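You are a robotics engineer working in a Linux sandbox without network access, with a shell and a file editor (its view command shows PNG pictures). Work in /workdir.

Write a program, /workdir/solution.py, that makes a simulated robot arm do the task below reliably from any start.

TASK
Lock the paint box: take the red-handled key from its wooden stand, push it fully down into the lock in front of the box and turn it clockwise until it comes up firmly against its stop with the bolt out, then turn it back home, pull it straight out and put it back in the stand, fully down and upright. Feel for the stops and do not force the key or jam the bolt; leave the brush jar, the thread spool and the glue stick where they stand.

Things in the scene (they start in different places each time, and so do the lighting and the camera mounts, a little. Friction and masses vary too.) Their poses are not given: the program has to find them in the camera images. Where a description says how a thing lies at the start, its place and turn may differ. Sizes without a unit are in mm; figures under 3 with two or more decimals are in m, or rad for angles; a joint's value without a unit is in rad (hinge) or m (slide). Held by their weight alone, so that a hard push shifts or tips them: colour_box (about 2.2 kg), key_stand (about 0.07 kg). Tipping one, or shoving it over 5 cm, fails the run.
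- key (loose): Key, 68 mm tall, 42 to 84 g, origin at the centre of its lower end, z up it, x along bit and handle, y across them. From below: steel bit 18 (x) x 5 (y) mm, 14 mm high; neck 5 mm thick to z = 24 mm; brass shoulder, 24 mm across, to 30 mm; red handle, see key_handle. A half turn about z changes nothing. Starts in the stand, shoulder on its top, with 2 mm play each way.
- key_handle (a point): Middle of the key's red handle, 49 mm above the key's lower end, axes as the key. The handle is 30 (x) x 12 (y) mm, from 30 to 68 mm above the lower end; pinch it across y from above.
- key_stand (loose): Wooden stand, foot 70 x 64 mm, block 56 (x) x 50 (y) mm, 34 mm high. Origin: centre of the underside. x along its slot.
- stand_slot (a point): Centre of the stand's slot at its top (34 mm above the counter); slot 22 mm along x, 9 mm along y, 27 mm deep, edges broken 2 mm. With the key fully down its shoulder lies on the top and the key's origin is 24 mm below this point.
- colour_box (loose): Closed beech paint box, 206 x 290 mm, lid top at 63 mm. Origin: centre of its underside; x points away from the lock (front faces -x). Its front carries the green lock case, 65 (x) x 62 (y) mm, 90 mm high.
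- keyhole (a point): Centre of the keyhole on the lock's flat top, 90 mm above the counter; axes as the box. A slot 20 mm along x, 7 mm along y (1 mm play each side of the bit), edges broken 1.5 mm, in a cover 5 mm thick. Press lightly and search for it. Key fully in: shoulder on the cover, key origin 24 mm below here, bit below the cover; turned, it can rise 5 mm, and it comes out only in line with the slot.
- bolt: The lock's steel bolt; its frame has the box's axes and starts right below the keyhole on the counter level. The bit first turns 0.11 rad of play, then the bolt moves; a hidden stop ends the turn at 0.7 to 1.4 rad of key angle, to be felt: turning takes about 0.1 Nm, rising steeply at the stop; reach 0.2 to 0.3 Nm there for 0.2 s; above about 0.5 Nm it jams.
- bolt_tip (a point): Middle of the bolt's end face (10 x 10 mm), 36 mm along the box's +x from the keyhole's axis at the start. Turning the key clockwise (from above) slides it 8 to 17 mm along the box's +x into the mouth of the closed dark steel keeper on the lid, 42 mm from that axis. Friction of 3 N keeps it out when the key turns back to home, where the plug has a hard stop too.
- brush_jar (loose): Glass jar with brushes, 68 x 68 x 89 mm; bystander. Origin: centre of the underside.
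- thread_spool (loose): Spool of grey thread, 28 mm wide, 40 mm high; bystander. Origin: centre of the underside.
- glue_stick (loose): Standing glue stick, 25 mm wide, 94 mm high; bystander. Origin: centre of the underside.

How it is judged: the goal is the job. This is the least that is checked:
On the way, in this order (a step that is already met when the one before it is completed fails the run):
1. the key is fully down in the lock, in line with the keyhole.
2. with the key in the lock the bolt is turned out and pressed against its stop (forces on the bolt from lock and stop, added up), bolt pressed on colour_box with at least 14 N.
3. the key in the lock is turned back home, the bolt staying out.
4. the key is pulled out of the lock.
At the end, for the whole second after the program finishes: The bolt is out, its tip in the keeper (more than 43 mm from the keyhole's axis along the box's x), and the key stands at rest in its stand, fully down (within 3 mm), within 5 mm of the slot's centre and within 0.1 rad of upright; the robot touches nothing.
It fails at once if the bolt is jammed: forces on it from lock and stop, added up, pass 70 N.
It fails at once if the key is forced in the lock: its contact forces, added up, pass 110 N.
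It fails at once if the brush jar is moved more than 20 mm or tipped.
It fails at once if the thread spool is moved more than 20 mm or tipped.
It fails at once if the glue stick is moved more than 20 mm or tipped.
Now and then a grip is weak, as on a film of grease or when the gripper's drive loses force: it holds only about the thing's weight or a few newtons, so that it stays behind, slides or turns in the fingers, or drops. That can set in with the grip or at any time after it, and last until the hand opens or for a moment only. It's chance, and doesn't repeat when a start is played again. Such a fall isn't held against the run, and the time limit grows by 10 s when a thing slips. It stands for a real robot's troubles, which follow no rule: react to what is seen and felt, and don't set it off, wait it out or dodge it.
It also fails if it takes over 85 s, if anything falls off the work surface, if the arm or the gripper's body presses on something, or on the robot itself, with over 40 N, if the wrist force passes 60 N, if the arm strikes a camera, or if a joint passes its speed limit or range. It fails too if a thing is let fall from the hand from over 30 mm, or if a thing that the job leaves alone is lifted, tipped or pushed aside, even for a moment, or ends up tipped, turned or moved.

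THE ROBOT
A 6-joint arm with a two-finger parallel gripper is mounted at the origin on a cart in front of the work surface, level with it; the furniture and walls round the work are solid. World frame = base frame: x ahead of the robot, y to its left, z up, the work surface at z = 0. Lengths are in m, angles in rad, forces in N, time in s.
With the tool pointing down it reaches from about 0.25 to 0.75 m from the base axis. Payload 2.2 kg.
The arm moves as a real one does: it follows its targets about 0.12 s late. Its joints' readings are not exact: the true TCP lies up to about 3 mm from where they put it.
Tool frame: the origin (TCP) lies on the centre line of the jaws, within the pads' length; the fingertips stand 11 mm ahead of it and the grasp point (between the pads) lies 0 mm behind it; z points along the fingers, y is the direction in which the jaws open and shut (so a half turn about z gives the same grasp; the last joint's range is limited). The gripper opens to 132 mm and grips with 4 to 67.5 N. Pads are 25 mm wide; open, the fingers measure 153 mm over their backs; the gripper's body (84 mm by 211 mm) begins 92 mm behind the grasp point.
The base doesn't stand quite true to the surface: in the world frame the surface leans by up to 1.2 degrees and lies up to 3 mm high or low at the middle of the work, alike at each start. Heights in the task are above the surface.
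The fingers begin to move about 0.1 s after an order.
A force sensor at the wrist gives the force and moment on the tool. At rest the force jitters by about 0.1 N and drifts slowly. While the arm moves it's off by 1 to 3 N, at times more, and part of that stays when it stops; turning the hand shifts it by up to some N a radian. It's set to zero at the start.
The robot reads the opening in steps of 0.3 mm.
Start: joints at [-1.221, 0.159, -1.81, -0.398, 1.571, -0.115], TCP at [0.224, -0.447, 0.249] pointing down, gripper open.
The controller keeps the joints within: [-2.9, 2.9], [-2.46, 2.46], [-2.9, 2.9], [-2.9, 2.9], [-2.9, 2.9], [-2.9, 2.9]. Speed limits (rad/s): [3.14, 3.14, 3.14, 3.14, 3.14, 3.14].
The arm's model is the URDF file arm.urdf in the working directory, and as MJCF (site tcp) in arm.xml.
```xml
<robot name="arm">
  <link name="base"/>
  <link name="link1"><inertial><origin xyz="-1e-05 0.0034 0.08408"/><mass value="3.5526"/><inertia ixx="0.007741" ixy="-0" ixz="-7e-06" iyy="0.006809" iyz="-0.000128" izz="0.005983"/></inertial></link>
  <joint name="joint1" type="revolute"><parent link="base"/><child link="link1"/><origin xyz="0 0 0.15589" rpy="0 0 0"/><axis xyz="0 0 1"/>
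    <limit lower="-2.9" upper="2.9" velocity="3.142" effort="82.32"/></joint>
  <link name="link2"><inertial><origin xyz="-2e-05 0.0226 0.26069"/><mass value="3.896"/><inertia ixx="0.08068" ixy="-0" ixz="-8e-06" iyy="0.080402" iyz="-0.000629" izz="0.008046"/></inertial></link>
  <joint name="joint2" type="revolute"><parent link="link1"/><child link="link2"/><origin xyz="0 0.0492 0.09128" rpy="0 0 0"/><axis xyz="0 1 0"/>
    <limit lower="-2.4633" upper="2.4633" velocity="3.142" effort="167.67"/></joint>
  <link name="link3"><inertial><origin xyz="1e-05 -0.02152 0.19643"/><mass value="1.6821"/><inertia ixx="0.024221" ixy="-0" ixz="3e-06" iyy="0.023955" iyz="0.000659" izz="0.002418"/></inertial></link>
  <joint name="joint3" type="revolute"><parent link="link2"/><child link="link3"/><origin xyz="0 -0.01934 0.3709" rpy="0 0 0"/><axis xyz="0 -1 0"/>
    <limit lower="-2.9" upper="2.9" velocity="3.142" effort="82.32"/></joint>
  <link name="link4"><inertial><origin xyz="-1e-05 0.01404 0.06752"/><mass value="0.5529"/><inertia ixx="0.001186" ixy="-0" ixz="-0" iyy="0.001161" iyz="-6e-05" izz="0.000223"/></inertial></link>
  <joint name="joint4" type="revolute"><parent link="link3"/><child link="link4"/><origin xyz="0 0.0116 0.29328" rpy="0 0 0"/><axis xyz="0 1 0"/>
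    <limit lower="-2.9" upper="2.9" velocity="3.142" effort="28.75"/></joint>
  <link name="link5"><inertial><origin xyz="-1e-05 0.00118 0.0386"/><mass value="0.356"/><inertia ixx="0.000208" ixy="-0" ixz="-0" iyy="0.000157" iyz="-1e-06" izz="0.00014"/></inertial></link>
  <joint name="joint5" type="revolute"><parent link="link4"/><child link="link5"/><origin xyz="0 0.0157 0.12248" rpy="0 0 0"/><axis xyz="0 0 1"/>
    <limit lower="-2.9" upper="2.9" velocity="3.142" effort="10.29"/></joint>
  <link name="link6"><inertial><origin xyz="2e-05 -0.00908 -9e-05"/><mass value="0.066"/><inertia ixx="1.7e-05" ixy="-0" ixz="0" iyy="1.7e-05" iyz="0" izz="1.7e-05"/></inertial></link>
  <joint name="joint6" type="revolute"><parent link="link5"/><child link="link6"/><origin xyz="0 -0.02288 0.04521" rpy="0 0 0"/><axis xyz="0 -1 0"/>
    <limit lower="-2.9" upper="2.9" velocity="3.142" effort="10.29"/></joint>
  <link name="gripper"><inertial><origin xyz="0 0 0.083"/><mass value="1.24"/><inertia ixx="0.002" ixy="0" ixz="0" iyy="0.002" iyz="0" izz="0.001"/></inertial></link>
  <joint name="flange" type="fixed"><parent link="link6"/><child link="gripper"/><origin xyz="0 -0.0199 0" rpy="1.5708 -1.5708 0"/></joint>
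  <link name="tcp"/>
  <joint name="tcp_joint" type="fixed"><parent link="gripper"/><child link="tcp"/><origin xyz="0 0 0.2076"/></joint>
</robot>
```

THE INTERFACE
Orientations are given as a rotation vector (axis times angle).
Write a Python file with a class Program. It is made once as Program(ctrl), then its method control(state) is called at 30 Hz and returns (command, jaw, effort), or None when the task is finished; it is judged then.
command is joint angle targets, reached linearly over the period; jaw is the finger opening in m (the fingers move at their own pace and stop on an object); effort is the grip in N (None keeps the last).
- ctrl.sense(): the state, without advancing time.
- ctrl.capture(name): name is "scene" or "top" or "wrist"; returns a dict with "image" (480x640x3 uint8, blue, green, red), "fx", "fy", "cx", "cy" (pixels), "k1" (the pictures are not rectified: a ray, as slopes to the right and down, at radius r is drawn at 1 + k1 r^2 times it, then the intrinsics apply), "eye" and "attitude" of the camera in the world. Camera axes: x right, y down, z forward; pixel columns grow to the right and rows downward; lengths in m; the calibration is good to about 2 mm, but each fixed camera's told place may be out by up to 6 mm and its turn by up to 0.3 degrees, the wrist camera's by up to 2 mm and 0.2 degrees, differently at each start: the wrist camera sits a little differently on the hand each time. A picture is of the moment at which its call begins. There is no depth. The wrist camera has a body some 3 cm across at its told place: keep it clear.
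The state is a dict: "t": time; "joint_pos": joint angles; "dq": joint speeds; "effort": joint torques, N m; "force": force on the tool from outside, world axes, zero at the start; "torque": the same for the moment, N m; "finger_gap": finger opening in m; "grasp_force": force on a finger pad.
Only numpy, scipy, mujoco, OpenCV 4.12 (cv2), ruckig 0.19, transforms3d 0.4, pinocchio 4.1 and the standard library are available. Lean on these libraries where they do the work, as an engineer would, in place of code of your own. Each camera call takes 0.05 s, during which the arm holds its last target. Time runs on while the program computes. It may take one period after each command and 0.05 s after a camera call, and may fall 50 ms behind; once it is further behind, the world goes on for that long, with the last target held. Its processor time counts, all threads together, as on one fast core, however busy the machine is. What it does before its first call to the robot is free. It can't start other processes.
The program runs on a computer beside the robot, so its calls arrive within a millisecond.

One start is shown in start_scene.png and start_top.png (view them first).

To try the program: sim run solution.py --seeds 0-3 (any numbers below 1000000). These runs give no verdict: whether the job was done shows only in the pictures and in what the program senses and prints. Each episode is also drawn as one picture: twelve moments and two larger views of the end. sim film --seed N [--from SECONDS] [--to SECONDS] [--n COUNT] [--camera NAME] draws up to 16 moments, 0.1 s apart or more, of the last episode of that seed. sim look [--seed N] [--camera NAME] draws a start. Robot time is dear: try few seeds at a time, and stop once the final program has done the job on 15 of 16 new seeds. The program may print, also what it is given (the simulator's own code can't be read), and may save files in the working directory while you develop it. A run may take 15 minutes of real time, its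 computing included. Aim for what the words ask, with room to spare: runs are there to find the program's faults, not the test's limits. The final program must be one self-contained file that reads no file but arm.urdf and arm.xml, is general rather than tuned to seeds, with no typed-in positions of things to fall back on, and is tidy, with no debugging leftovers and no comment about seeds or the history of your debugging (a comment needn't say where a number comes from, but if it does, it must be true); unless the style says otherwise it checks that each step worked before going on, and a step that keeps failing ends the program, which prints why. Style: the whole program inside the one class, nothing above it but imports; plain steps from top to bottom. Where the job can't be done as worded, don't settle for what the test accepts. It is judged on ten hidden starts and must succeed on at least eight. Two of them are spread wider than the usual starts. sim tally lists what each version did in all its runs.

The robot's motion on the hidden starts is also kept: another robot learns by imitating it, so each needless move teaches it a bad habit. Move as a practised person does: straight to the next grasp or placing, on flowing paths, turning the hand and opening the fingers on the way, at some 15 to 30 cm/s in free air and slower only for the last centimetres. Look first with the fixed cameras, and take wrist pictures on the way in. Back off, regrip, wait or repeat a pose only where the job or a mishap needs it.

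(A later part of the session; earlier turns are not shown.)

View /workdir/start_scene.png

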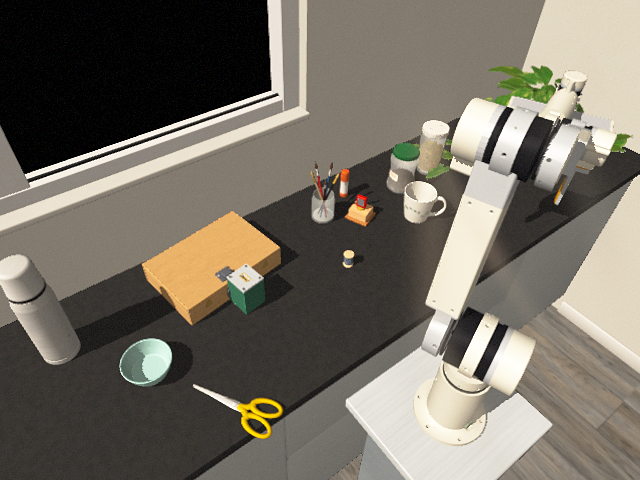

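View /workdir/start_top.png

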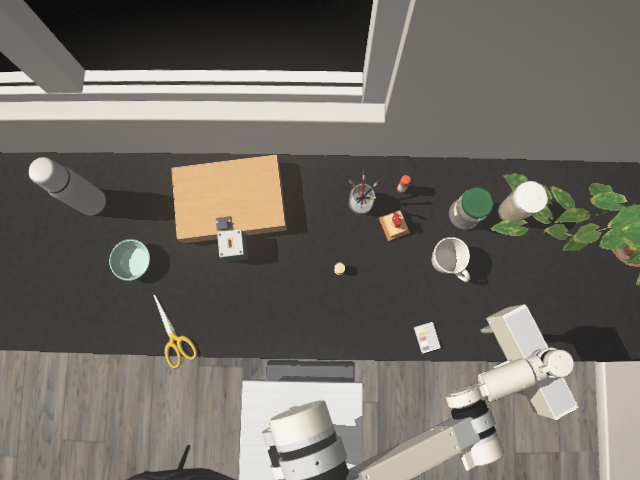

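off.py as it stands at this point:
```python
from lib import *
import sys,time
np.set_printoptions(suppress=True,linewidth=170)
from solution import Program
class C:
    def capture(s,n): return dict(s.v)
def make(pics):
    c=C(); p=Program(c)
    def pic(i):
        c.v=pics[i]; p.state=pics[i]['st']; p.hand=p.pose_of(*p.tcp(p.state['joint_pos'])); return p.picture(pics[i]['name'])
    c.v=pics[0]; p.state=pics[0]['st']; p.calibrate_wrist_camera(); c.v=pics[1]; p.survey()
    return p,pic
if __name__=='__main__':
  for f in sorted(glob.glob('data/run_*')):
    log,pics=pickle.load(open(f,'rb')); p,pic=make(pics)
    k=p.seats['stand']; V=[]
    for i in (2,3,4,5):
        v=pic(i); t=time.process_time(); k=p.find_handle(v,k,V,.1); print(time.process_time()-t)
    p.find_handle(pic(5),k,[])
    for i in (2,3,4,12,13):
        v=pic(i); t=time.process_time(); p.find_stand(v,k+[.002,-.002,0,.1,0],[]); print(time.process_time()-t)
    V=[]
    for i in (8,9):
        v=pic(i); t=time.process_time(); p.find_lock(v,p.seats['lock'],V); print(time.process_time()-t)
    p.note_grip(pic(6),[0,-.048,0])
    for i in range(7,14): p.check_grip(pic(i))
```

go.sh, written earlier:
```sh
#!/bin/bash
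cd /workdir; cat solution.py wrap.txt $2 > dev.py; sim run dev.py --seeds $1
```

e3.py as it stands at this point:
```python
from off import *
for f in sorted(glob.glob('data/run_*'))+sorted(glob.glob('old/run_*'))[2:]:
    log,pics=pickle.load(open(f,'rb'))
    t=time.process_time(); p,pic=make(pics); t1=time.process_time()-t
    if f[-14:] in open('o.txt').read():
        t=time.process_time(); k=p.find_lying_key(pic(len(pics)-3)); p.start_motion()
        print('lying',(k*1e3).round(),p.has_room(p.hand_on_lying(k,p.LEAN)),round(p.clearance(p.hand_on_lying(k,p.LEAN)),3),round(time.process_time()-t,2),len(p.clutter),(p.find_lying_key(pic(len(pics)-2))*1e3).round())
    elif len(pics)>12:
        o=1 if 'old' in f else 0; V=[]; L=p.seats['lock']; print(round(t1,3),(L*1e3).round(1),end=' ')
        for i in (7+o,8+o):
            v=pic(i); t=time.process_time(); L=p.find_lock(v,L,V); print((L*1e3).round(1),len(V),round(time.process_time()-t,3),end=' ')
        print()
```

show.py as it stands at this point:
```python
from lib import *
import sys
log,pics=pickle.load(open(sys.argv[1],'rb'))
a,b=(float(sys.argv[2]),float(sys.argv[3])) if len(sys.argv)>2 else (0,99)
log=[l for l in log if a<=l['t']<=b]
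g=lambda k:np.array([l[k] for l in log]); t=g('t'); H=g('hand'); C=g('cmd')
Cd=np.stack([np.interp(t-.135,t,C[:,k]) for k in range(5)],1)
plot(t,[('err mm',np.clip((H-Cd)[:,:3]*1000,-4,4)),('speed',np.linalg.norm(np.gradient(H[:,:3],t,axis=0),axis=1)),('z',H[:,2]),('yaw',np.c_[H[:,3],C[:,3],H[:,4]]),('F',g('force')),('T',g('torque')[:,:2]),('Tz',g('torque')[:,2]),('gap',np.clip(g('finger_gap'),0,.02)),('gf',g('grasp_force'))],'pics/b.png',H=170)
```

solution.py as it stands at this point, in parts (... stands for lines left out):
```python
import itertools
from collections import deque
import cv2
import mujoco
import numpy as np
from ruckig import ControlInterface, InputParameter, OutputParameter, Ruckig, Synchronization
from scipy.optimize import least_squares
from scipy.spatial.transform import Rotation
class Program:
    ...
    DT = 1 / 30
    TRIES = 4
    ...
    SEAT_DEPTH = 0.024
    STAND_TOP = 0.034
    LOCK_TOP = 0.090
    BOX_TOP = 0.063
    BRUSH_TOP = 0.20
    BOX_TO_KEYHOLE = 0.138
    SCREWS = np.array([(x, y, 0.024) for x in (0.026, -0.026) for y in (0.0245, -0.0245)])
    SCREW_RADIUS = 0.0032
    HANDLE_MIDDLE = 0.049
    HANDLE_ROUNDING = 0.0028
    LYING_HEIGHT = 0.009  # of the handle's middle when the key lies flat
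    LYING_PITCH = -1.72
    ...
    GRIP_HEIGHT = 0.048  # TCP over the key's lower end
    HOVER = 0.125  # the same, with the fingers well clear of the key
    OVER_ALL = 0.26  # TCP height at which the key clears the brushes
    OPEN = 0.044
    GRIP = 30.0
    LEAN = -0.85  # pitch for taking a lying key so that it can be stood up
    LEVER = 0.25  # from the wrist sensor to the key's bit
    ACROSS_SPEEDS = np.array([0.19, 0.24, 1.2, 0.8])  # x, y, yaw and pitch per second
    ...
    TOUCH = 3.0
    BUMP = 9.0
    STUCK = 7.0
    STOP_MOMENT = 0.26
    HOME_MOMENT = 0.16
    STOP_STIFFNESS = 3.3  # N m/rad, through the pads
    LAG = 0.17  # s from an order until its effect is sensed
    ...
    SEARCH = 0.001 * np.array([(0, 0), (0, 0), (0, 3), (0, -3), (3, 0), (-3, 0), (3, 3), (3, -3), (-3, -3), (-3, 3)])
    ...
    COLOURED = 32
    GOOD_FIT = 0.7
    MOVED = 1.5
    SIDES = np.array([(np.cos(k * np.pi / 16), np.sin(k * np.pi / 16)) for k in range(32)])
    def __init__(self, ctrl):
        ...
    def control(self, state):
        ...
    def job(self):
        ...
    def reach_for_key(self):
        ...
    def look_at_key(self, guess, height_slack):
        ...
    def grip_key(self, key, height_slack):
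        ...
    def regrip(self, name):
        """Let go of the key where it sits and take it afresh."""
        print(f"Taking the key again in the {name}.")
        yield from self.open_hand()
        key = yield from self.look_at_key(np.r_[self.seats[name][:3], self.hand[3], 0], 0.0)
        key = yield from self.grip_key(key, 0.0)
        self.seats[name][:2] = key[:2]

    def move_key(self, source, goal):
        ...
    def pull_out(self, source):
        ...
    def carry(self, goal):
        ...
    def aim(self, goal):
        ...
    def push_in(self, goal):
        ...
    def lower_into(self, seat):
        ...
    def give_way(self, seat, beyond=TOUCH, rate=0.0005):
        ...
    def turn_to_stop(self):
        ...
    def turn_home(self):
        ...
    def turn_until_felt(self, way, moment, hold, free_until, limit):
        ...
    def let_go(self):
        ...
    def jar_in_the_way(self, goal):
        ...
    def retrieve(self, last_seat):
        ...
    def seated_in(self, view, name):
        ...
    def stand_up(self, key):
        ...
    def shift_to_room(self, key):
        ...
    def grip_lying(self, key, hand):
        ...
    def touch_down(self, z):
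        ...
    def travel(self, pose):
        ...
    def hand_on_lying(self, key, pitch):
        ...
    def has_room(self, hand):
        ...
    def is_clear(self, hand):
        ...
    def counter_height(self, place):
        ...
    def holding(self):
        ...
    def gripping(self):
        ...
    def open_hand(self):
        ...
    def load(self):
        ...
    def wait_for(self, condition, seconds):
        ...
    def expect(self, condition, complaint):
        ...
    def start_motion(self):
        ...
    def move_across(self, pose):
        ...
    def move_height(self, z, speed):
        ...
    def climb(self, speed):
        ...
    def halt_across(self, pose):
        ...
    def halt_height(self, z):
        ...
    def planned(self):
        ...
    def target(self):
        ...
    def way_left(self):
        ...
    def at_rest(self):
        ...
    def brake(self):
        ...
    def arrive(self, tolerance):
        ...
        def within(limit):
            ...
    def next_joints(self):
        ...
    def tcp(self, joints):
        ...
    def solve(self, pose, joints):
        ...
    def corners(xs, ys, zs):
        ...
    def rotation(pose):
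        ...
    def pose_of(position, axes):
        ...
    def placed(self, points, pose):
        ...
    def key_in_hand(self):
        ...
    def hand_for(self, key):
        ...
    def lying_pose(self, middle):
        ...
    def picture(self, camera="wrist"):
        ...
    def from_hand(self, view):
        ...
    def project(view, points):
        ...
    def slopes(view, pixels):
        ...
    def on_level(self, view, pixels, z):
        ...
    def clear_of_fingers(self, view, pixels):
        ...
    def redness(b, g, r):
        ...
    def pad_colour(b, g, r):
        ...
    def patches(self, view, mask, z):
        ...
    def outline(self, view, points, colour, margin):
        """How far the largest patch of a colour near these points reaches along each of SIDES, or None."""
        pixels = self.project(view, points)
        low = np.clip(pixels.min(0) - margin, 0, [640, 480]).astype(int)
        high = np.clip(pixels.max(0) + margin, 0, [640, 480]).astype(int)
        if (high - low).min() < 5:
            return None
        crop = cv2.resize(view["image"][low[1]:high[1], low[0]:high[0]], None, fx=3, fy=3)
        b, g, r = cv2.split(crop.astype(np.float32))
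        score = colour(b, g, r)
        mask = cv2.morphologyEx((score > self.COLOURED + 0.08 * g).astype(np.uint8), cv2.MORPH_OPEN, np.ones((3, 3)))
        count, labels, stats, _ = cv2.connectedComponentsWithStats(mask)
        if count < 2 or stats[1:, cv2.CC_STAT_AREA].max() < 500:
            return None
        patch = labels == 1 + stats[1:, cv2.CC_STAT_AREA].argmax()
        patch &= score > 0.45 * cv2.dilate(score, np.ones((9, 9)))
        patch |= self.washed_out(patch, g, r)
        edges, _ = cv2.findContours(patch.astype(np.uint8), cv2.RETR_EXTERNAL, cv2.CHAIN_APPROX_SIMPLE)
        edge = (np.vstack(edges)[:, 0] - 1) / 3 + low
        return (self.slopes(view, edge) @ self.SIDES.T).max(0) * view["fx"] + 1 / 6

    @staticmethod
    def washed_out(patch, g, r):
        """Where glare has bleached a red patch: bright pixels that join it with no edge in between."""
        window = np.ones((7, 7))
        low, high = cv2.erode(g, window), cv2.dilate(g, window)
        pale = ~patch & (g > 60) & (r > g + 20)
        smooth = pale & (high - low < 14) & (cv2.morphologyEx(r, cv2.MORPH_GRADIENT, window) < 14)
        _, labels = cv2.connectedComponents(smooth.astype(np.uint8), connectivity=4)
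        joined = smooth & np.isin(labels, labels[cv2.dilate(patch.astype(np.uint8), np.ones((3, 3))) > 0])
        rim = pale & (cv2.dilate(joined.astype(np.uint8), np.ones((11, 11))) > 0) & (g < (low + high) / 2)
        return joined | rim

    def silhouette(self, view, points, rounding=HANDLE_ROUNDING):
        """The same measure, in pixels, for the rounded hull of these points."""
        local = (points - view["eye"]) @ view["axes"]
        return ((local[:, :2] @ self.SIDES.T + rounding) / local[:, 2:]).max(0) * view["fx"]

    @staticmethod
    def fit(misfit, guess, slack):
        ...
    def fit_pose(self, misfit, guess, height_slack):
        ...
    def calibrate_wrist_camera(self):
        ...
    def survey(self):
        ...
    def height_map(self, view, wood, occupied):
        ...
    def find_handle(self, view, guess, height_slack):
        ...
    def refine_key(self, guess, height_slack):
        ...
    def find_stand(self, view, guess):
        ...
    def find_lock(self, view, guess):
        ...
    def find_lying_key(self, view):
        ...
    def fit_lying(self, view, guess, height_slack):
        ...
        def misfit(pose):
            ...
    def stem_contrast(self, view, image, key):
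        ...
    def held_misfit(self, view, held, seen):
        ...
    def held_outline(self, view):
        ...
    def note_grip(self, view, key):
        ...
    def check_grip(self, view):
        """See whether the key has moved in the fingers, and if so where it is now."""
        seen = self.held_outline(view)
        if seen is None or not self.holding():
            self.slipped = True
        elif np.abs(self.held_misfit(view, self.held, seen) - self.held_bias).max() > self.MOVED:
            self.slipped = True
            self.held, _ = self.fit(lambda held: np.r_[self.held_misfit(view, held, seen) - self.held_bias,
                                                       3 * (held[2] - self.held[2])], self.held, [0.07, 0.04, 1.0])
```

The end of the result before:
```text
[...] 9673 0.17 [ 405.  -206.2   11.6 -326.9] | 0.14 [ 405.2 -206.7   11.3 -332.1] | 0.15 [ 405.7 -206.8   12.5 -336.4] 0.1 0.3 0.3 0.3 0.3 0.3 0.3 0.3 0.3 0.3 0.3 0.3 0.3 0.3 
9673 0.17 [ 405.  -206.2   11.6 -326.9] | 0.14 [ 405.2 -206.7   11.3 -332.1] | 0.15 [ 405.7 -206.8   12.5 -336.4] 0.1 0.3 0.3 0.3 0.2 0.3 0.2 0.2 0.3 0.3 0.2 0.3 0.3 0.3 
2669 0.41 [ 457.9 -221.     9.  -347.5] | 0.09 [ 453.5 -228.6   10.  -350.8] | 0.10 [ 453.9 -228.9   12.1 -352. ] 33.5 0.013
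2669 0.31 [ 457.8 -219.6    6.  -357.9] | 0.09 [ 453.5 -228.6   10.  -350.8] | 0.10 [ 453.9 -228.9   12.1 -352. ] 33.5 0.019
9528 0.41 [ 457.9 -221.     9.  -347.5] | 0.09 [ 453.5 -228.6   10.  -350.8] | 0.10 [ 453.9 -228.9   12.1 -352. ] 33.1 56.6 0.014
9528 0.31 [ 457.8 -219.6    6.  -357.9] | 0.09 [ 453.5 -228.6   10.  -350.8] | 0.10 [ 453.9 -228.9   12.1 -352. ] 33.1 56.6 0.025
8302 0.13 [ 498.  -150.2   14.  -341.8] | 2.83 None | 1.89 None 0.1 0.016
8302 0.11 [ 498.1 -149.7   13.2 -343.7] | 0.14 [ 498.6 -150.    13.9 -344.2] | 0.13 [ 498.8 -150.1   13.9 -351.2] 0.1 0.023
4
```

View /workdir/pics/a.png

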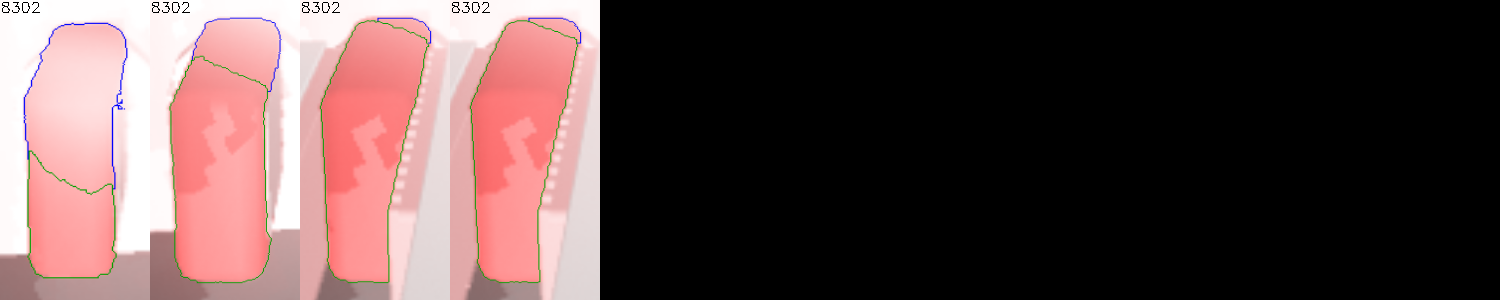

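```bash
cd /workdir && python - <<'E'
s=open('solution.py').read()
a=s.index('    def washed_out('); b=s.index('    def silhouette(self')
s=s[:a]+'''    def washed_out(patch, image):
        """Where glare has bleached a patch: pale pixels joined to its core with no edge in between."""
        _, g, r = cv2.split(image)
        contrast = np.maximum(*[cv2.morphologyEx(channel, cv2.MORPH_GRADIENT, np.ones((7, 7))) for channel in (g, r)])
        smooth = (g > 60) & (r > g + 20) & (contrast < 14)
        _, labels = cv2.connectedComponents(smooth.astype(np.uint8), connectivity=4)
        core = cv2.erode(patch.astype(np.uint8), np.ones((11, 11))) > 0
        joined = (smooth & np.isin(labels, labels[core])).astype(np.float32)
        near = cv2.blur(joined, (11, 11))
        difference = np.maximum(*[abs(channel - cv2.blur(channel * joined, (11, 11)) / (near + 1e-9)) for channel in (g, r)])
        return (joined > 0) | ((near > 0.001) & (difference < 0.4 * contrast))

'''+s[b:]
s=s.replace("self.washed_out(patch, g, r)","self.washed_out(patch, g, r)").replace("def washed_out(patch, image):","def washed_out(patch, g, r):").replace("        _, g, r = cv2.split(image)\n        contrast","        contrast")
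open('solution.py','w').write(s)
E
python t4.py; python t3.py | cut -c1-170
```

View /workdir/pics/a.png

```text
(1.3, 'solution', 'fit') 18 none 1 >1.5 0 [0.2 0.3 0.3 0.6 0.6]
(1.3, 'solution', 'held') 46 none 0 >1.5 1 [0.7 0.7 0.7 0.9 1.5]
(1.3, 'v_prev', 'fit') 18 none 4 >1.5 2 [0.6 1.  1.3 1.9 2.1]
(1.3, 'v_prev', 'held') 46 none 0 >1.5 15 [13.1 13.1 13.1 13.4 13.7]
(1.6, 'solution', 'fit') 18 none 7 >1.5 0 [0.2 0.2 0.3 0.7 0.8]
(1.6, 'solution', 'held') 46 none 0 >1.5 10 [ 8.5  8.6  8.7 26.1 27.7]
(1.6, 'v_prev', 'fit') 18 none 14 >1.5 0 [0.2 0.2 0.4 0.8]
(1.6, 'v_prev', 'held') 46 none 0 >1.5 35 [18.7 19.1 20.1 20.2 20.4]
(2, 'solution', 'fit') 18 none 11 >1.5 0 [0.2 0.2 0.3 0.4 0.9]
(2, 'solution', 'held') 46 none 0 >1.5 21 [34.3 35.9 39.3 40.2 40.3]
(2, 'v_prev', 'fit') 18 none 15 >1.5 0 [0.2 0.5 1.4]
(2, 'v_prev', 'held') 46 none 0 >1.5 42 [17.  17.1 19.1 21.4 21.7]
(2.5, 'solution', 'fit') 18 none 9 >1.5 0 [0.2 0.2 0.3 0.4 0.6]
(2.5, 'solution', 'held') 46 none 0 >1.5 17 [34.4 34.6 35.8 35.8 35.8]
(2.5, 'v_prev', 'fit') 18 none 16 >1.5 1 [0.2 1.8]
(2.5, 'v_prev', 'held') 46 none 0 >1.5 41 [21.7 21.7 21.7 21.8 24.4]
1110 0.11 [ 552.6 -172.    11.8 -368.3] | 0.10 [ 552.5 -172.2   11.5 -377.4] | 0.15 [ 553.  -172.2   12.3 -381.5] 0.6 0.018
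1110 0.07 [ 552.6 -171.9   11.5 -371.3] | 0.09 [ 552.4 -172.2   11.3 -377.6] | 0.15 [ 553.  -172.2   12.2 -382.2] 0.6 0.031
8224 0.08 [ 498.9 -148.4   11.   311.5] | 0.12 [ 498.9 -149.2   11.1  292.6] | 0.16 [ 499.2 -149.2   11.6  293.5] 0.2 0.3 0.3 0.7 0.3 0.4 0.5 0.3 0.016
8224 0.08 [ 498.8 -148.2   10.5  311.2] | 0.13 [ 498.9 -149.2   11.   292.6] | 0.16 [ 499.1 -149.2   11.6  293.5] 0.2 0.3 0.3 0.7 0.4 0.4 0.6 0.3 0.020
7396 0.14 [ 395.2 -298.9   11.9  486.9] | 0.13 [ 395.4 -299.9   12.8  470.8] | 0.10 [ 395.9 -299.9   13.4  466.3] 0.3 0.014
7396 0.13 [ 395.2 -298.9   11.8  486.9] | 0.14 [ 395.4 -299.9   12.7  470.2] | 0.12 [ 395.8 -299.9   13.3  467.1] 0.3 0.021
9244 0.18 [ 563.6 -102.6   12.1 -284. ] | 0.10 [ 563.5 -102.7   10.8 -299.9] | 0.19 [ 564.2 -102.8   12.  -308.3] 0.3 0.4 0.4 3.3 0.012
9244 0.19 [ 563.5 -102.4   11.9 -285.5] | 0.07 [ 563.3 -102.5   10.3 -297.8] | 0.19 [ 564.1 -102.7   11.9 -308.3] 0.3 0.4 0.4 3.3 0.019
2791 0.15 [ 372.4 -203.8    9.7  337.2] | 0.12 [ 372.1 -205.4   10.3  317.7] | 0.19 [ 372.6 -205.5   11.5  315.9] 0.6 0.5 0.3 0.3 0.3 0.3 0.3 0.2 0.011
2791 0.15 [ 372.3 -203.8    9.7  337.2] | 0.11 [ 372.1 -205.3   10.3  317.7] | 0.19 [ 372.5 -205.4   11.5  315.9] 0.6 0.5 0.3 0.3 0.3 0.3 0.3 0.2 0.015
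0451 0.10 [ 517.5 -260.1    8.7 -413.3] | 0.05 [ 516.6 -262.    11.4 -426.2] | 0.14 [ 516.9 -262.2   12.3 -426.9] 0.3 0.6 0.6 0.3 0.3 0.8 0.7 0.3 0.010
0451 0.09 [ 517.5 -259.8    8.2 -411.5] | 0.06 [ 516.4 -261.9   11.1 -424.9] | 0.15 [ 516.9 -262.1   12.3 -426.6] 0.3 0.6 0.6 0.3 0.3 0.8 0.7 0.3 0.016
9062 0.36 [ 458.  -220.7    8.5 -352.1] | 0.14 [ 453.6 -228.6   10.3 -354.8] | 0.14 [ 453.9 -228.9   12.1 -354.3] 0.3 0.3 0.3 0.4 0.3 0.5 0.5 0.1 0.012
9062 0.35 [ 458.  -219.5    6.  -358.5] | 0.11 [ 453.5 -228.6   10.  -354.8] | 0.14 [ 453.9 -228.8   12.  -354.3] 0.3 0.3 0.3 0.5 0.3 0.5 0.5 0.1 0.016
6166 0.17 [ 405.  -206.3   11.7 -327.2] | 0.12 [ 405.2 -206.7   11.5 -333. ] | 0.15 [ 405.7 -206.8   12.4 -337.2] 0.2 0.7 0.3 0.3 0.3 0.3 0.3 0.3 0.3 0.3 0.3 0.3 0.3 0.3 
6166 0.17 [ 405.  -206.3   11.7 -327.2] | 0.12 [ 405.2 -206.7   11.5 -333. ] | 0.16 [ 405.7 -206.8   12.4 -337.2] 0.2 0.3 0.3 0.3 0.3 0.3 0.3 0.3 0.3 0.3 0.3 0.3 0.3 0.3 
9673 0.17 [ 405.  -206.2   11.6 -326.9] | 0.14 [ 405.2 -206.7   11.3 -332.1] | 0.15 [ 405.7 -206.8   12.5 -336.4] 0.1 0.3 0.3 0.3 0.3 0.3 0.3 0.3 0.3 0.3 0.3 0.3 0.3 0.3 
9673 0.17 [ 405.  -206.2   11.6 -326.9] | 0.14 [ 405.2 -206.7   11.2 -332.1] | 0.15 [ 405.7 -206.8   12.4 -336.4] 0.1 0.3 0.3 0.3 0.2 0.3 0.2 0.2 0.3 0.3 0.2 0.3 0.3 0.3 
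2669 0.41 [ 457.9 -221.     9.  -347.5] | 0.09 [ 453.5 -228.6   10.  -350.8] | 0.10 [ 453.9 -228.9   12.1 -352. ] 33.5 0.014
2669 0.31 [ 457.8 -219.6    6.  -357.9] | 0.09 [ 453.5 -228.6   10.  -350.8] | 0.11 [ 453.9 -228.8   12.1 -352. ] 33.5 0.018
9528 0.41 [ 457.9 -221.     9.  -347.5] | 0.09 [ 453.5 -228.6   10.  -350.8] | 0.10 [ 453.9 -228.9   12.1 -352. ] 33.1 56.6 0.018
9528 0.31 [ 457.8 -219.6    6.  -357.9] | 0.09 [ 453.5 -228.6   10.  -350.8] | 0.11 [ 453.9 -228.8   12.1 -352. ] 33.1 56.6 0.026
8302 0.13 [ 498.  -150.2   14.  -341.8] | 2.83 None | 1.89 None 0.1 0.013
8302 0.12 [ 498.  -149.8   13.2 -341.8] | 0.18 [ 498.4 -149.9   13.6 -343.8] | 0.16 [ 498.5 -149.8   13.2 -349.3] 0.1 0.024
4
```

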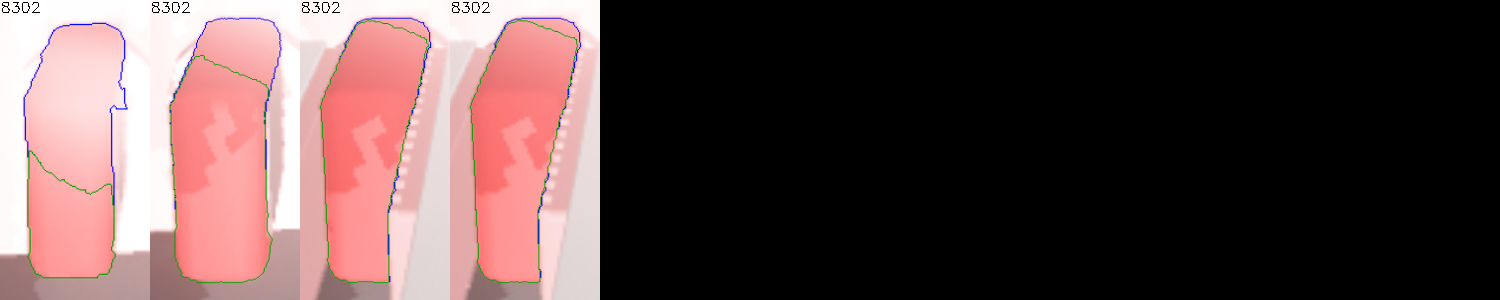

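```bash
cd /workdir && python - <<'E'
s=open('solution.py').read()
a=s.index('        if seen is None or not self.holding():\n            self.slipped = True')
s=s[:a]+'''        if seen is None or not self.holding():
            self.slipped = True
            return
        moved = np.abs(self.held_misfit(view, self.held, seen) - self.held_bias)
        near_end = moved[:6]  # glare can blur the far end alone; a slip moves both
        if moved.max() > self.MOVED and near_end.max() > self.MOVED / 2:
            self.slipped = True
            self.held, _ = self.fit(lambda held: np.r_[self.held_misfit(view, held, seen) - self.held_bias,
                                                       3 * (held[2] - self.held[2])], self.held, [0.07, 0.04, 1.0])
'''
s=s.replace("""        key = yield from self.look_at_key(np.r_[self.seats[name][:3], self.hand[3], 0], 0.0)
""","""        key = self.refine_key(np.r_[self.seats[name][:3], self.hand[3], 0], 0.0)
""")
s=s.replace("""        difference = np.maximum(*[abs(channel - cv2.blur(channel * joined, (11, 11)) / (near + 1e-9)) for channel in (g, r)])
        return (joined > 0) | ((near > 0.001) & (difference < 0.4 * contrast))
""","""        unlike = np.maximum(*[abs(channel - cv2.blur(channel * joined, (11, 11)) / (near + 1e-9)) for channel in (g, r)])
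        return (joined > 0) | ((near > 0.001) & (unlike < 0.4 * contrast))
""")
open('solution.py','w').write(s)
E
cat > t5.py <<'E'
from off import *
for f in sorted(glob.glob('data/run_*')):
    log,pics=pickle.load(open(f,'rb'))
    if f[-8:-4] not in ('9244','2669'): continue
    p,pic=make(pics); k=p.seats['stand']
    for i in (2,3,4): k=p.find_handle(pic(i),k,.004)
    v=pic(5); p.note_grip(v,k); s0=p.held_outline(v)
    for d in ([.001,0,0],[0,-.002,0],[0,-.004,0],[.048*.05,0,.05]):
        m=np.abs(p.held_misfit(v,p.held+d,s0)-p.held_bias); print('model',d,m.max().round(1),m[:6].max().round(1))
    for i in range(6,10):
        v=pic(i)
        if not .01<v['gap']<.014: break
        print(f[-8:-4],(p.held_misfit(v,p.held,p.held_outline(v))-p.held_bias).round(1))
E
python t5.py
```

```text
model [0.001, 0, 0] 2.4 2.4
model [0, -0.002, 0] 2.7 2.7
model [0, -0.004, 0] 5.4 5.4
model [0.0024000000000000002, 0, 0.05] 13.0 13.0
9244 [ 0.   0.   0.  -0.2 -0.2 -0.1  0.   0.2  0.  -0.2 -0.1  0.2  0.2  0.3  0.3  0.3 -0.3]
9244 [-0.3  0.1 -0.1 -0.3 -0.2 -0.1  0.1  0.2 -0.3 -0.4 -0.2 -0.2 -0.2 -0.2 -0.  -0.1 -0.3]
9244 [ 0.   0.3  0.2  0.   0.   0.2  0.   0.2 -0.3 -0.4 -0.1  0.1  0.   0.  -0.1 -0.1 -0.3]
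9244 [-3.3 -3.  -2.8 -2.8 -2.4 -2.1 -1.9 -1.3 -1.7 -1.3 -0.3  0.2  0.5  0.7  1.   1.2  1.3]
model [0.001, 0, 0] 2.4 2.4
model [0, -0.002, 0] 2.8 2.8
model [0, -0.004, 0] 5.5 5.5
model [0.0024000000000000002, 0, 0.05] 12.9 12.9
2669 [ 32.4  33.5  33.2  31.8  28.8  25.   20.2  14.6   9.2   4.1  -0.4  -4.   -7.5 -10.9 -13.8 -15.9 -17.7]
```

```bash
cd /workdir && ./go.sh 106
```

```text
seed 106: ran (19.98 s)
  peaks (forces smoothed over 0.04 s; joint_speed as a share of its limit): {'wrist_N': 3.88, 'joint_speed': 0.31}
  printed:
     lowered 7.8 [475.1 215.6  64.4 -11.5   0. ] [ 0.5  0.3  0.6  0.5 -1.8]
    The bolt is against its stop at 0.91 rad.
     lowered 17.6 [ 498.3 -149.4   12.7 -307.5    0. ] [ 0.5 -0.8 -0.  -1.  -2.1]
    The box is locked and the key is back in its stand.
    LOG data/run_2291007516.pkl Mz max 0.265 min -0.157, s over 0.2: 0.63 fits 0.30 0.13 0.15 0.10 0.08 0.26 0.30 0.31 0.09 0.11 0.08
seed 106 drawn, picture: /workdir/pics/film_64_106.png
1 run
```

```bash
cd /workdir && awk 'length>125{print FNR": "length}' solution.py; sim run solution.py --seeds 200-207 | grep -v drawn
```

```text
seed 200: ran (23.65 s)
  peaks (forces smoothed over 0.04 s; joint_speed as a share of its limit): {'wrist_N': 6.89, 'joint_speed': 0.3}
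  printed:
    The bolt is against its stop at 1.18 rad.
    The box is locked and the key is back in its stand.
seed 201: ran (21.65 s)
  peaks (forces smoothed over 0.04 s; joint_speed as a share of its limit): {'wrist_N': 6.32, 'joint_speed': 0.3}
  printed:
    The bolt is against its stop at 1.04 rad.
    The box is locked and the key is back in its stand.
seed 202: ran (20.22 s)
  peaks (forces smoothed over 0.04 s; joint_speed as a share of its limit): {'wrist_N': 3.6, 'joint_speed': 0.31}
  printed:
    The bolt is against its stop at 0.87 rad.
    The box is locked and the key is back in its stand.
seed 203: ran (20.52 s)
  peaks (forces smoothed over 0.04 s; joint_speed as a share of its limit): {'wrist_N': 9.32, 'joint_speed': 0.3}
  printed:
    The bolt is against its stop at 1.01 rad.
    The box is locked and the key is back in its stand.
seed 204: ran (22.1 s)
  peaks (forces smoothed over 0.04 s; joint_speed as a share of its limit): {'wrist_N': 7.09, 'joint_speed': 0.3}
  printed:
    Taking the key again in the stand.
    Taking the key again in the lock.
    The bolt is against its stop at 1.09 rad.
    The box is locked and the key is back in its stand.
seed 205: ran (21.25 s)
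  peaks (forces smoothed over 0.04 s; joint_speed as a share of its limit): {'wrist_N': 6.59, 'joint_speed': 0.3}
  printed:
    The bolt is against its stop at 1.29 rad.
    The box is locked and the key is back in its stand.
seed 206: ran (21.12 s)
  peaks (forces smoothed over 0.04 s; joint_speed as a share of its limit): {'wrist_N': 6.22, 'joint_speed': 0.31}
  printed:
    The bolt is against its stop at 1.09 rad.
    The box is locked and the key is back in its stand.
seed 207: ran (21.95 s)
  peaks (forces smoothed over 0.04 s; joint_speed as a share of its limit): {'wrist_N': 6.54, 'joint_speed': 0.3}
  printed:
    The bolt is against its stop at 1.16 rad.
    The box is locked and the key is back in its stand.
8 run
```

```bash
cd /workdir && sim run solution.py --seeds 208-215
```

```text
seed 208: ran (21.82 s)
  peaks (forces smoothed over 0.04 s; joint_speed as a share of its limit): {'wrist_N': 6.24, 'joint_speed': 0.31}
  printed:
    The bolt is against its stop at 1.37 rad.
    The box is locked and the key is back in its stand.
seed 209: ran (21.48 s)
  peaks (forces smoothed over 0.04 s; joint_speed as a share of its limit): {'wrist_N': 6.14, 'joint_speed': 0.31}
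  printed:
    The bolt is against its stop at 1.31 rad.
    The box is locked and the key is back in its stand.
seed 210: ran (19.92 s)
  peaks (forces smoothed over 0.04 s; joint_speed as a share of its limit): {'wrist_N': 6.0, 'joint_speed': 0.31}
  printed:
    The bolt is against its stop at 0.99 rad.
    The box is locked and the key is back in its stand.
seed 211: ran (21.45 s)
  peaks (forces smoothed over 0.04 s; joint_speed as a share of its limit): {'wrist_N': 5.39, 'joint_speed': 0.31}
  printed:
    The bolt is against its stop at 1.18 rad.
    The box is locked and the key is back in its stand.
seed 212: ran (20.1 s)
  peaks (forces smoothed over 0.04 s; joint_speed as a share of its limit): {'wrist_N': 5.23, 'joint_speed': 0.3}
  printed:
    The bolt is against its stop at 0.96 rad.
    The box is locked and the key is back in its stand.
seed 213: ran (22.15 s)
  peaks (forces smoothed over 0.04 s; joint_speed as a share of its limit): {'wrist_N': 6.31, 'joint_speed': 0.31}
  printed:
    The bolt is against its stop at 1.43 rad.
    The box is locked and the key is back in its stand.
seed 214: ran (21.12 s)
  peaks (forces smoothed over 0.04 s; joint_speed as a share of its limit): {'wrist_N': 5.2, 'joint_speed': 0.3}
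  printed:
    The bolt is against its stop at 1.31 rad.
    The box is locked and the key is back in its stand.
seed 215: ran (20.28 s)
  peaks (forces smoothed over 0.04 s; joint_speed as a share of its limit): {'wrist_N': 6.44, 'joint_speed': 0.31}
  printed:
    The bolt is against its stop at 1.04 rad.
    The box is locked and the key is back in its stand.
seed 208 drawn, picture: /workdir/pics/film_80_208.png
seed 209 drawn, picture: /workdir/pics/film_80_209.png
seed 210 drawn, picture: /workdir/pics/film_80_210.png
seed 211 drawn, picture: /workdir/pics/film_80_211.png
seed 212 drawn, picture: /workdir/pics/film_80_212.png
seed 213 drawn, picture: /workdir/pics/film_80_213.png
seed 214 drawn, picture: /workdir/pics/film_80_214.png
seed 215 drawn, picture: /workdir/pics/film_80_215.png
8 run
```

```bash
cd /workdir && python - <<'E'
import cv2,glob,numpy as np
T=[]
for s in range(200,216):
    im=cv2.imread(sorted(glob.glob(f'pics/film_*_{s}.png'))[-1])
    t=np.hstack([cv2.resize(im[830:1030,190:350],(160,200)),cv2.resize(im[800:1010,760:1030],(257,200))])
    T.append(cv2.putText(t,str(s),(2,14),0,.5,(0,255,255)))
cv2.imwrite('pics/a.png',np.vstack([np.hstack(T[i:i+4]) for i in range(0,16,4)]))
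E
sim film --seed 202 --from 5.6 --to 14.6 --n 4 --camera wrist; sim tally | tail -15; grep -n "print(" solution.py; grep -n -i "seed\|debug" solution.py; python -m pyflakes solution.py 2>&1 | head
```

View /workdir/pics/a.png

```text
picture: /workdir/pics/part_2_202.png
versions 1-10: 36 runs
version 11, dev.py: 1 runs, on seeds 9; peak wrist force 29 N, highest fall 86 mm, largest shift of a thing to be left alone 0 mm
version 12, dev.py: 1 runs, on seeds 8; peak wrist force 21 N, highest fall 100 mm, largest shift of a thing to be left alone 0 mm
version 13, dev.py: 2 runs, on seeds 9,14; peak wrist force 8 N, highest fall 86 mm, largest shift of a thing to be left alone 0 mm
version 14, dev.py: 1 runs, on seeds 7; peak wrist force 18 N, highest fall 43 mm, largest shift of a thing to be left alone 0 mm
version 15, dev.py: 8 runs, on seeds 20-27; peak wrist force 7 N, highest fall 0 mm, largest shift of a thing to be left alone 0 mm
version 16, dev.py: 1 runs, on seeds 27; peak wrist force 8 N, highest fall 0 mm, largest shift of a thing to be left alone 0 mm
version 17, dev.py: 1 runs, on seeds 26; peak wrist force 24 N, highest fall 0 mm, largest shift of a thing to be left alone 0 mm
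version 18, dev.py: 1 runs, on seeds 26; peak wrist force 6 N, highest fall 0 mm, largest shift of a thing to be left alone 0 mm
version 19, solution.py: 10 runs, on seeds 100-109; peak wrist force 9 N, highest fall 0 mm, largest shift of a thing to be left alone 0 mm
version 20, dev.py: 1 runs, on seeds 106; peak wrist force 2 N, highest fall 0 mm, largest shift of a thing to be left alone 0 mm
version 21, dev.py: 1 runs, on seeds 106; peak wrist force 4 N, highest fall 0 mm, largest shift of a thing to be left alone 0 mm
version 22, solution.py as it stands: 16 runs, on seeds 200-215; peak wrist force 9 N, highest fall 0 mm, largest shift of a thing to be left alone 0 mm
93:            print(f"Stopped at {state['t']:.1f} s: {reason}.")
109:        print("The box is locked and the key is back in its stand.")
156:        print(f"Taking the key again in the {name}.")
297:        print(f"The bolt is against its stop at {angle:.2f} rad.")
358:        print("The key has left the fingers.")
```

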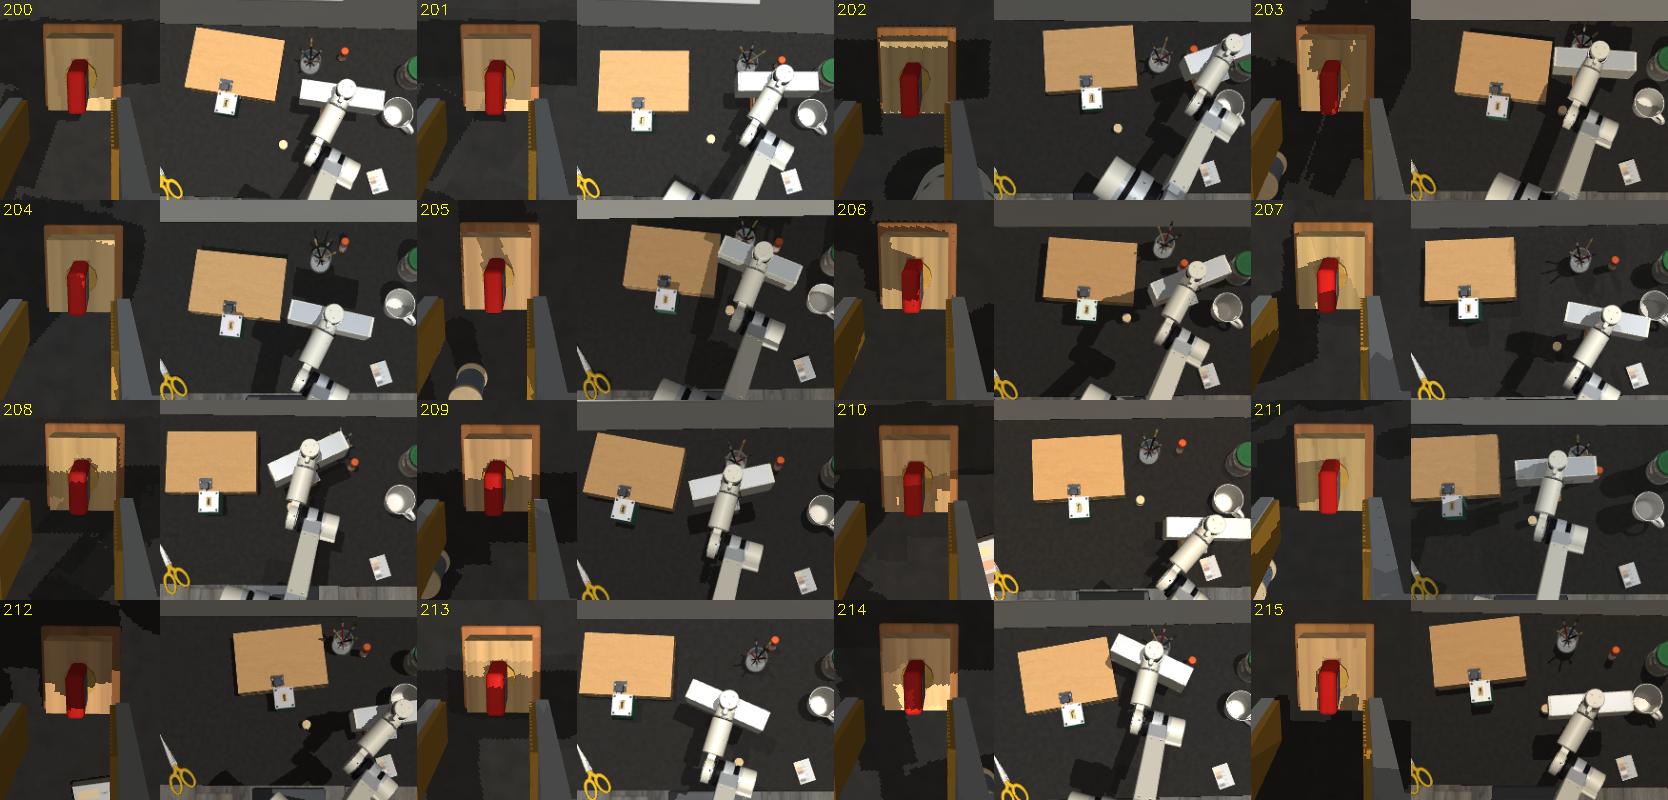

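View /workdir/pics/part_2_202.png

```bash
cd /workdir && sim tally | head -20; python - <<'E'
import pickle,cv2,numpy as np
from off import *
log,pics=pickle.load(open('data/run_2291007516.pkl','rb')); p,pic=make(pics); T=[]
for i in range(len(pics)):
    if pics[i]['name']!='wrist': continue
    v=pic(i)
    if p.hand[1]>.1:
        u,w=p.project(v,p.placed(np.array([.038,0,.01]),p.seats['lock'])).astype(int)
        T.append(cv2.putText(cv2.resize(cv2.getRectSubPix(v['image'],(130,130),(int(u),int(w))),(330,330)),'%.1f s'%p.state['t'],(3,18),0,.6,(0,0,255)))
cv2.imwrite('pics/b.png',np.hstack(T))
E
```

View /workdir/pics/b.png

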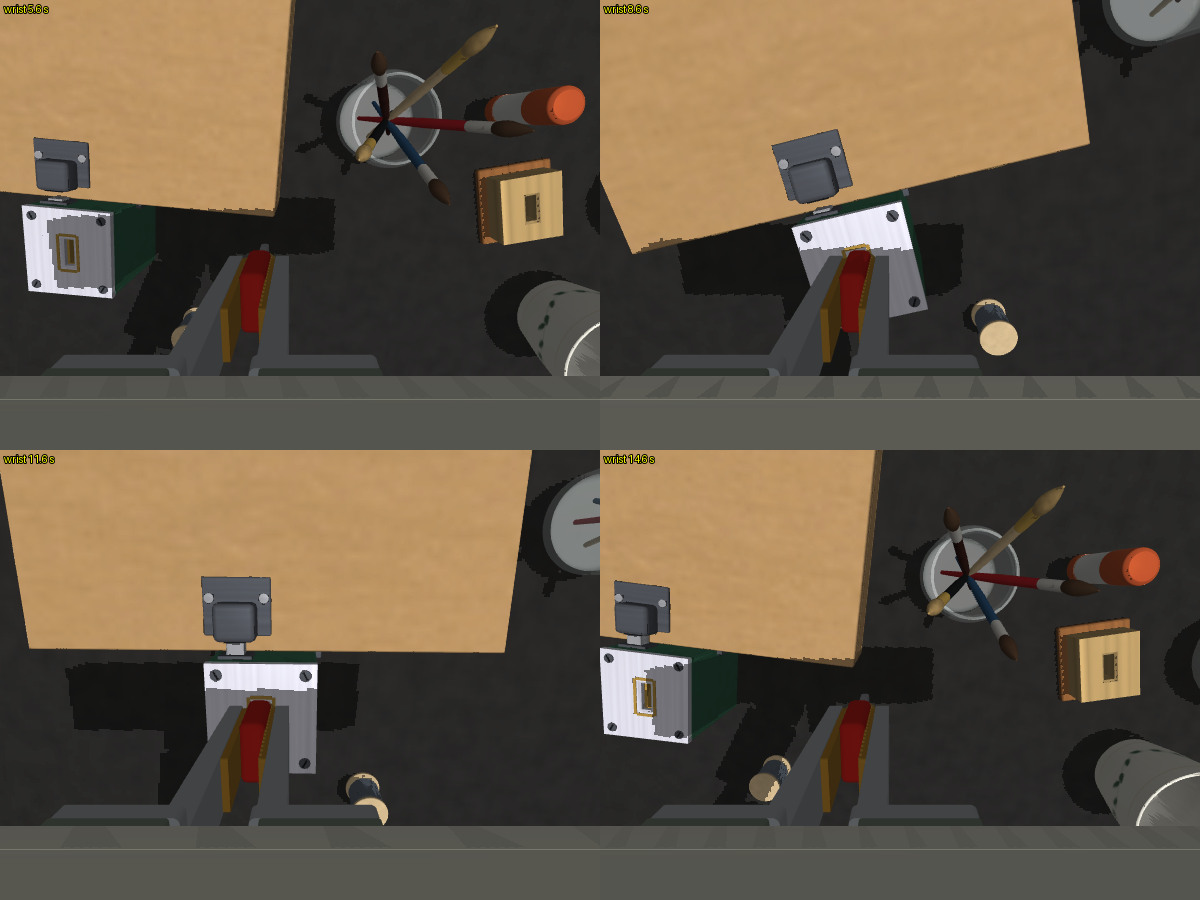

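```text
versions 1-10: 36 runs
version 11, dev.py: 1 runs, on seeds 9; peak wrist force 29 N, highest fall 86 mm, largest shift of a thing to be left alone 0 mm
version 12, dev.py: 1 runs, on seeds 8; peak wrist force 21 N, highest fall 100 mm, largest shift of a thing to be left alone 0 mm
version 13, dev.py: 2 runs, on seeds 9,14; peak wrist force 8 N, highest fall 86 mm, largest shift of a thing to be left alone 0 mm
version 14, dev.py: 1 runs, on seeds 7; peak wrist force 18 N, highest fall 43 mm, largest shift of a thing to be left alone 0 mm
version 15, dev.py: 8 runs, on seeds 20-27; peak wrist force 7 N, highest fall 0 mm, largest shift of a thing to be left alone 0 mm
version 16, dev.py: 1 runs, on seeds 27; peak wrist force 8 N, highest fall 0 mm, largest shift of a thing to be left alone 0 mm
version 17, dev.py: 1 runs, on seeds 26; peak wrist force 24 N, highest fall 0 mm, largest shift of a thing to be left alone 0 mm
version 18, dev.py: 1 runs, on seeds 26; peak wrist force 6 N, highest fall 0 mm, largest shift of a thing to be left alone 0 mm
version 19, solution.py: 10 runs, on seeds 100-109; peak wrist force 9 N, highest fall 0 mm, largest shift of a thing to be left alone 0 mm
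version 20, dev.py: 1 runs, on seeds 106; peak wrist force 2 N, highest fall 0 mm, largest shift of a thing to be left alone 0 mm
version 21, dev.py: 1 runs, on seeds 106; peak wrist force 4 N, highest fall 0 mm, largest shift of a thing to be left alone 0 mm
version 22, solution.py as it stands: 16 runs, on seeds 200-215; peak wrist force 9 N, highest fall 0 mm, largest shift of a thing to be left alone 0 mm
```

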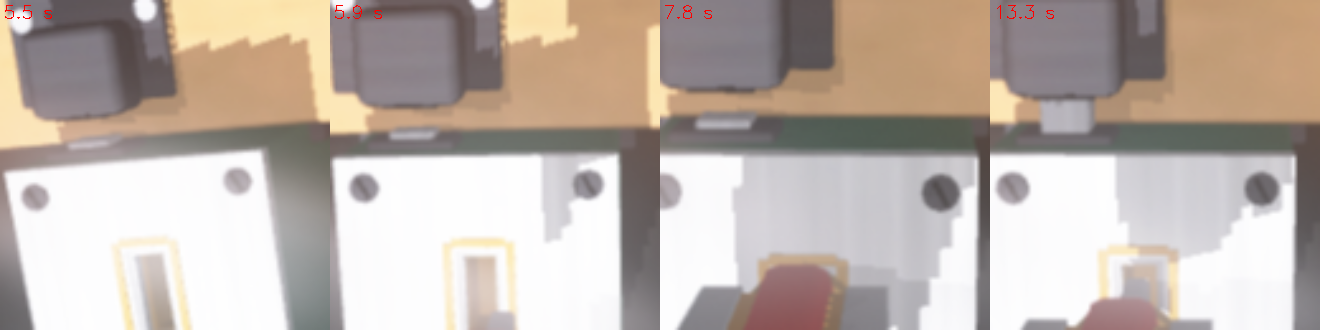

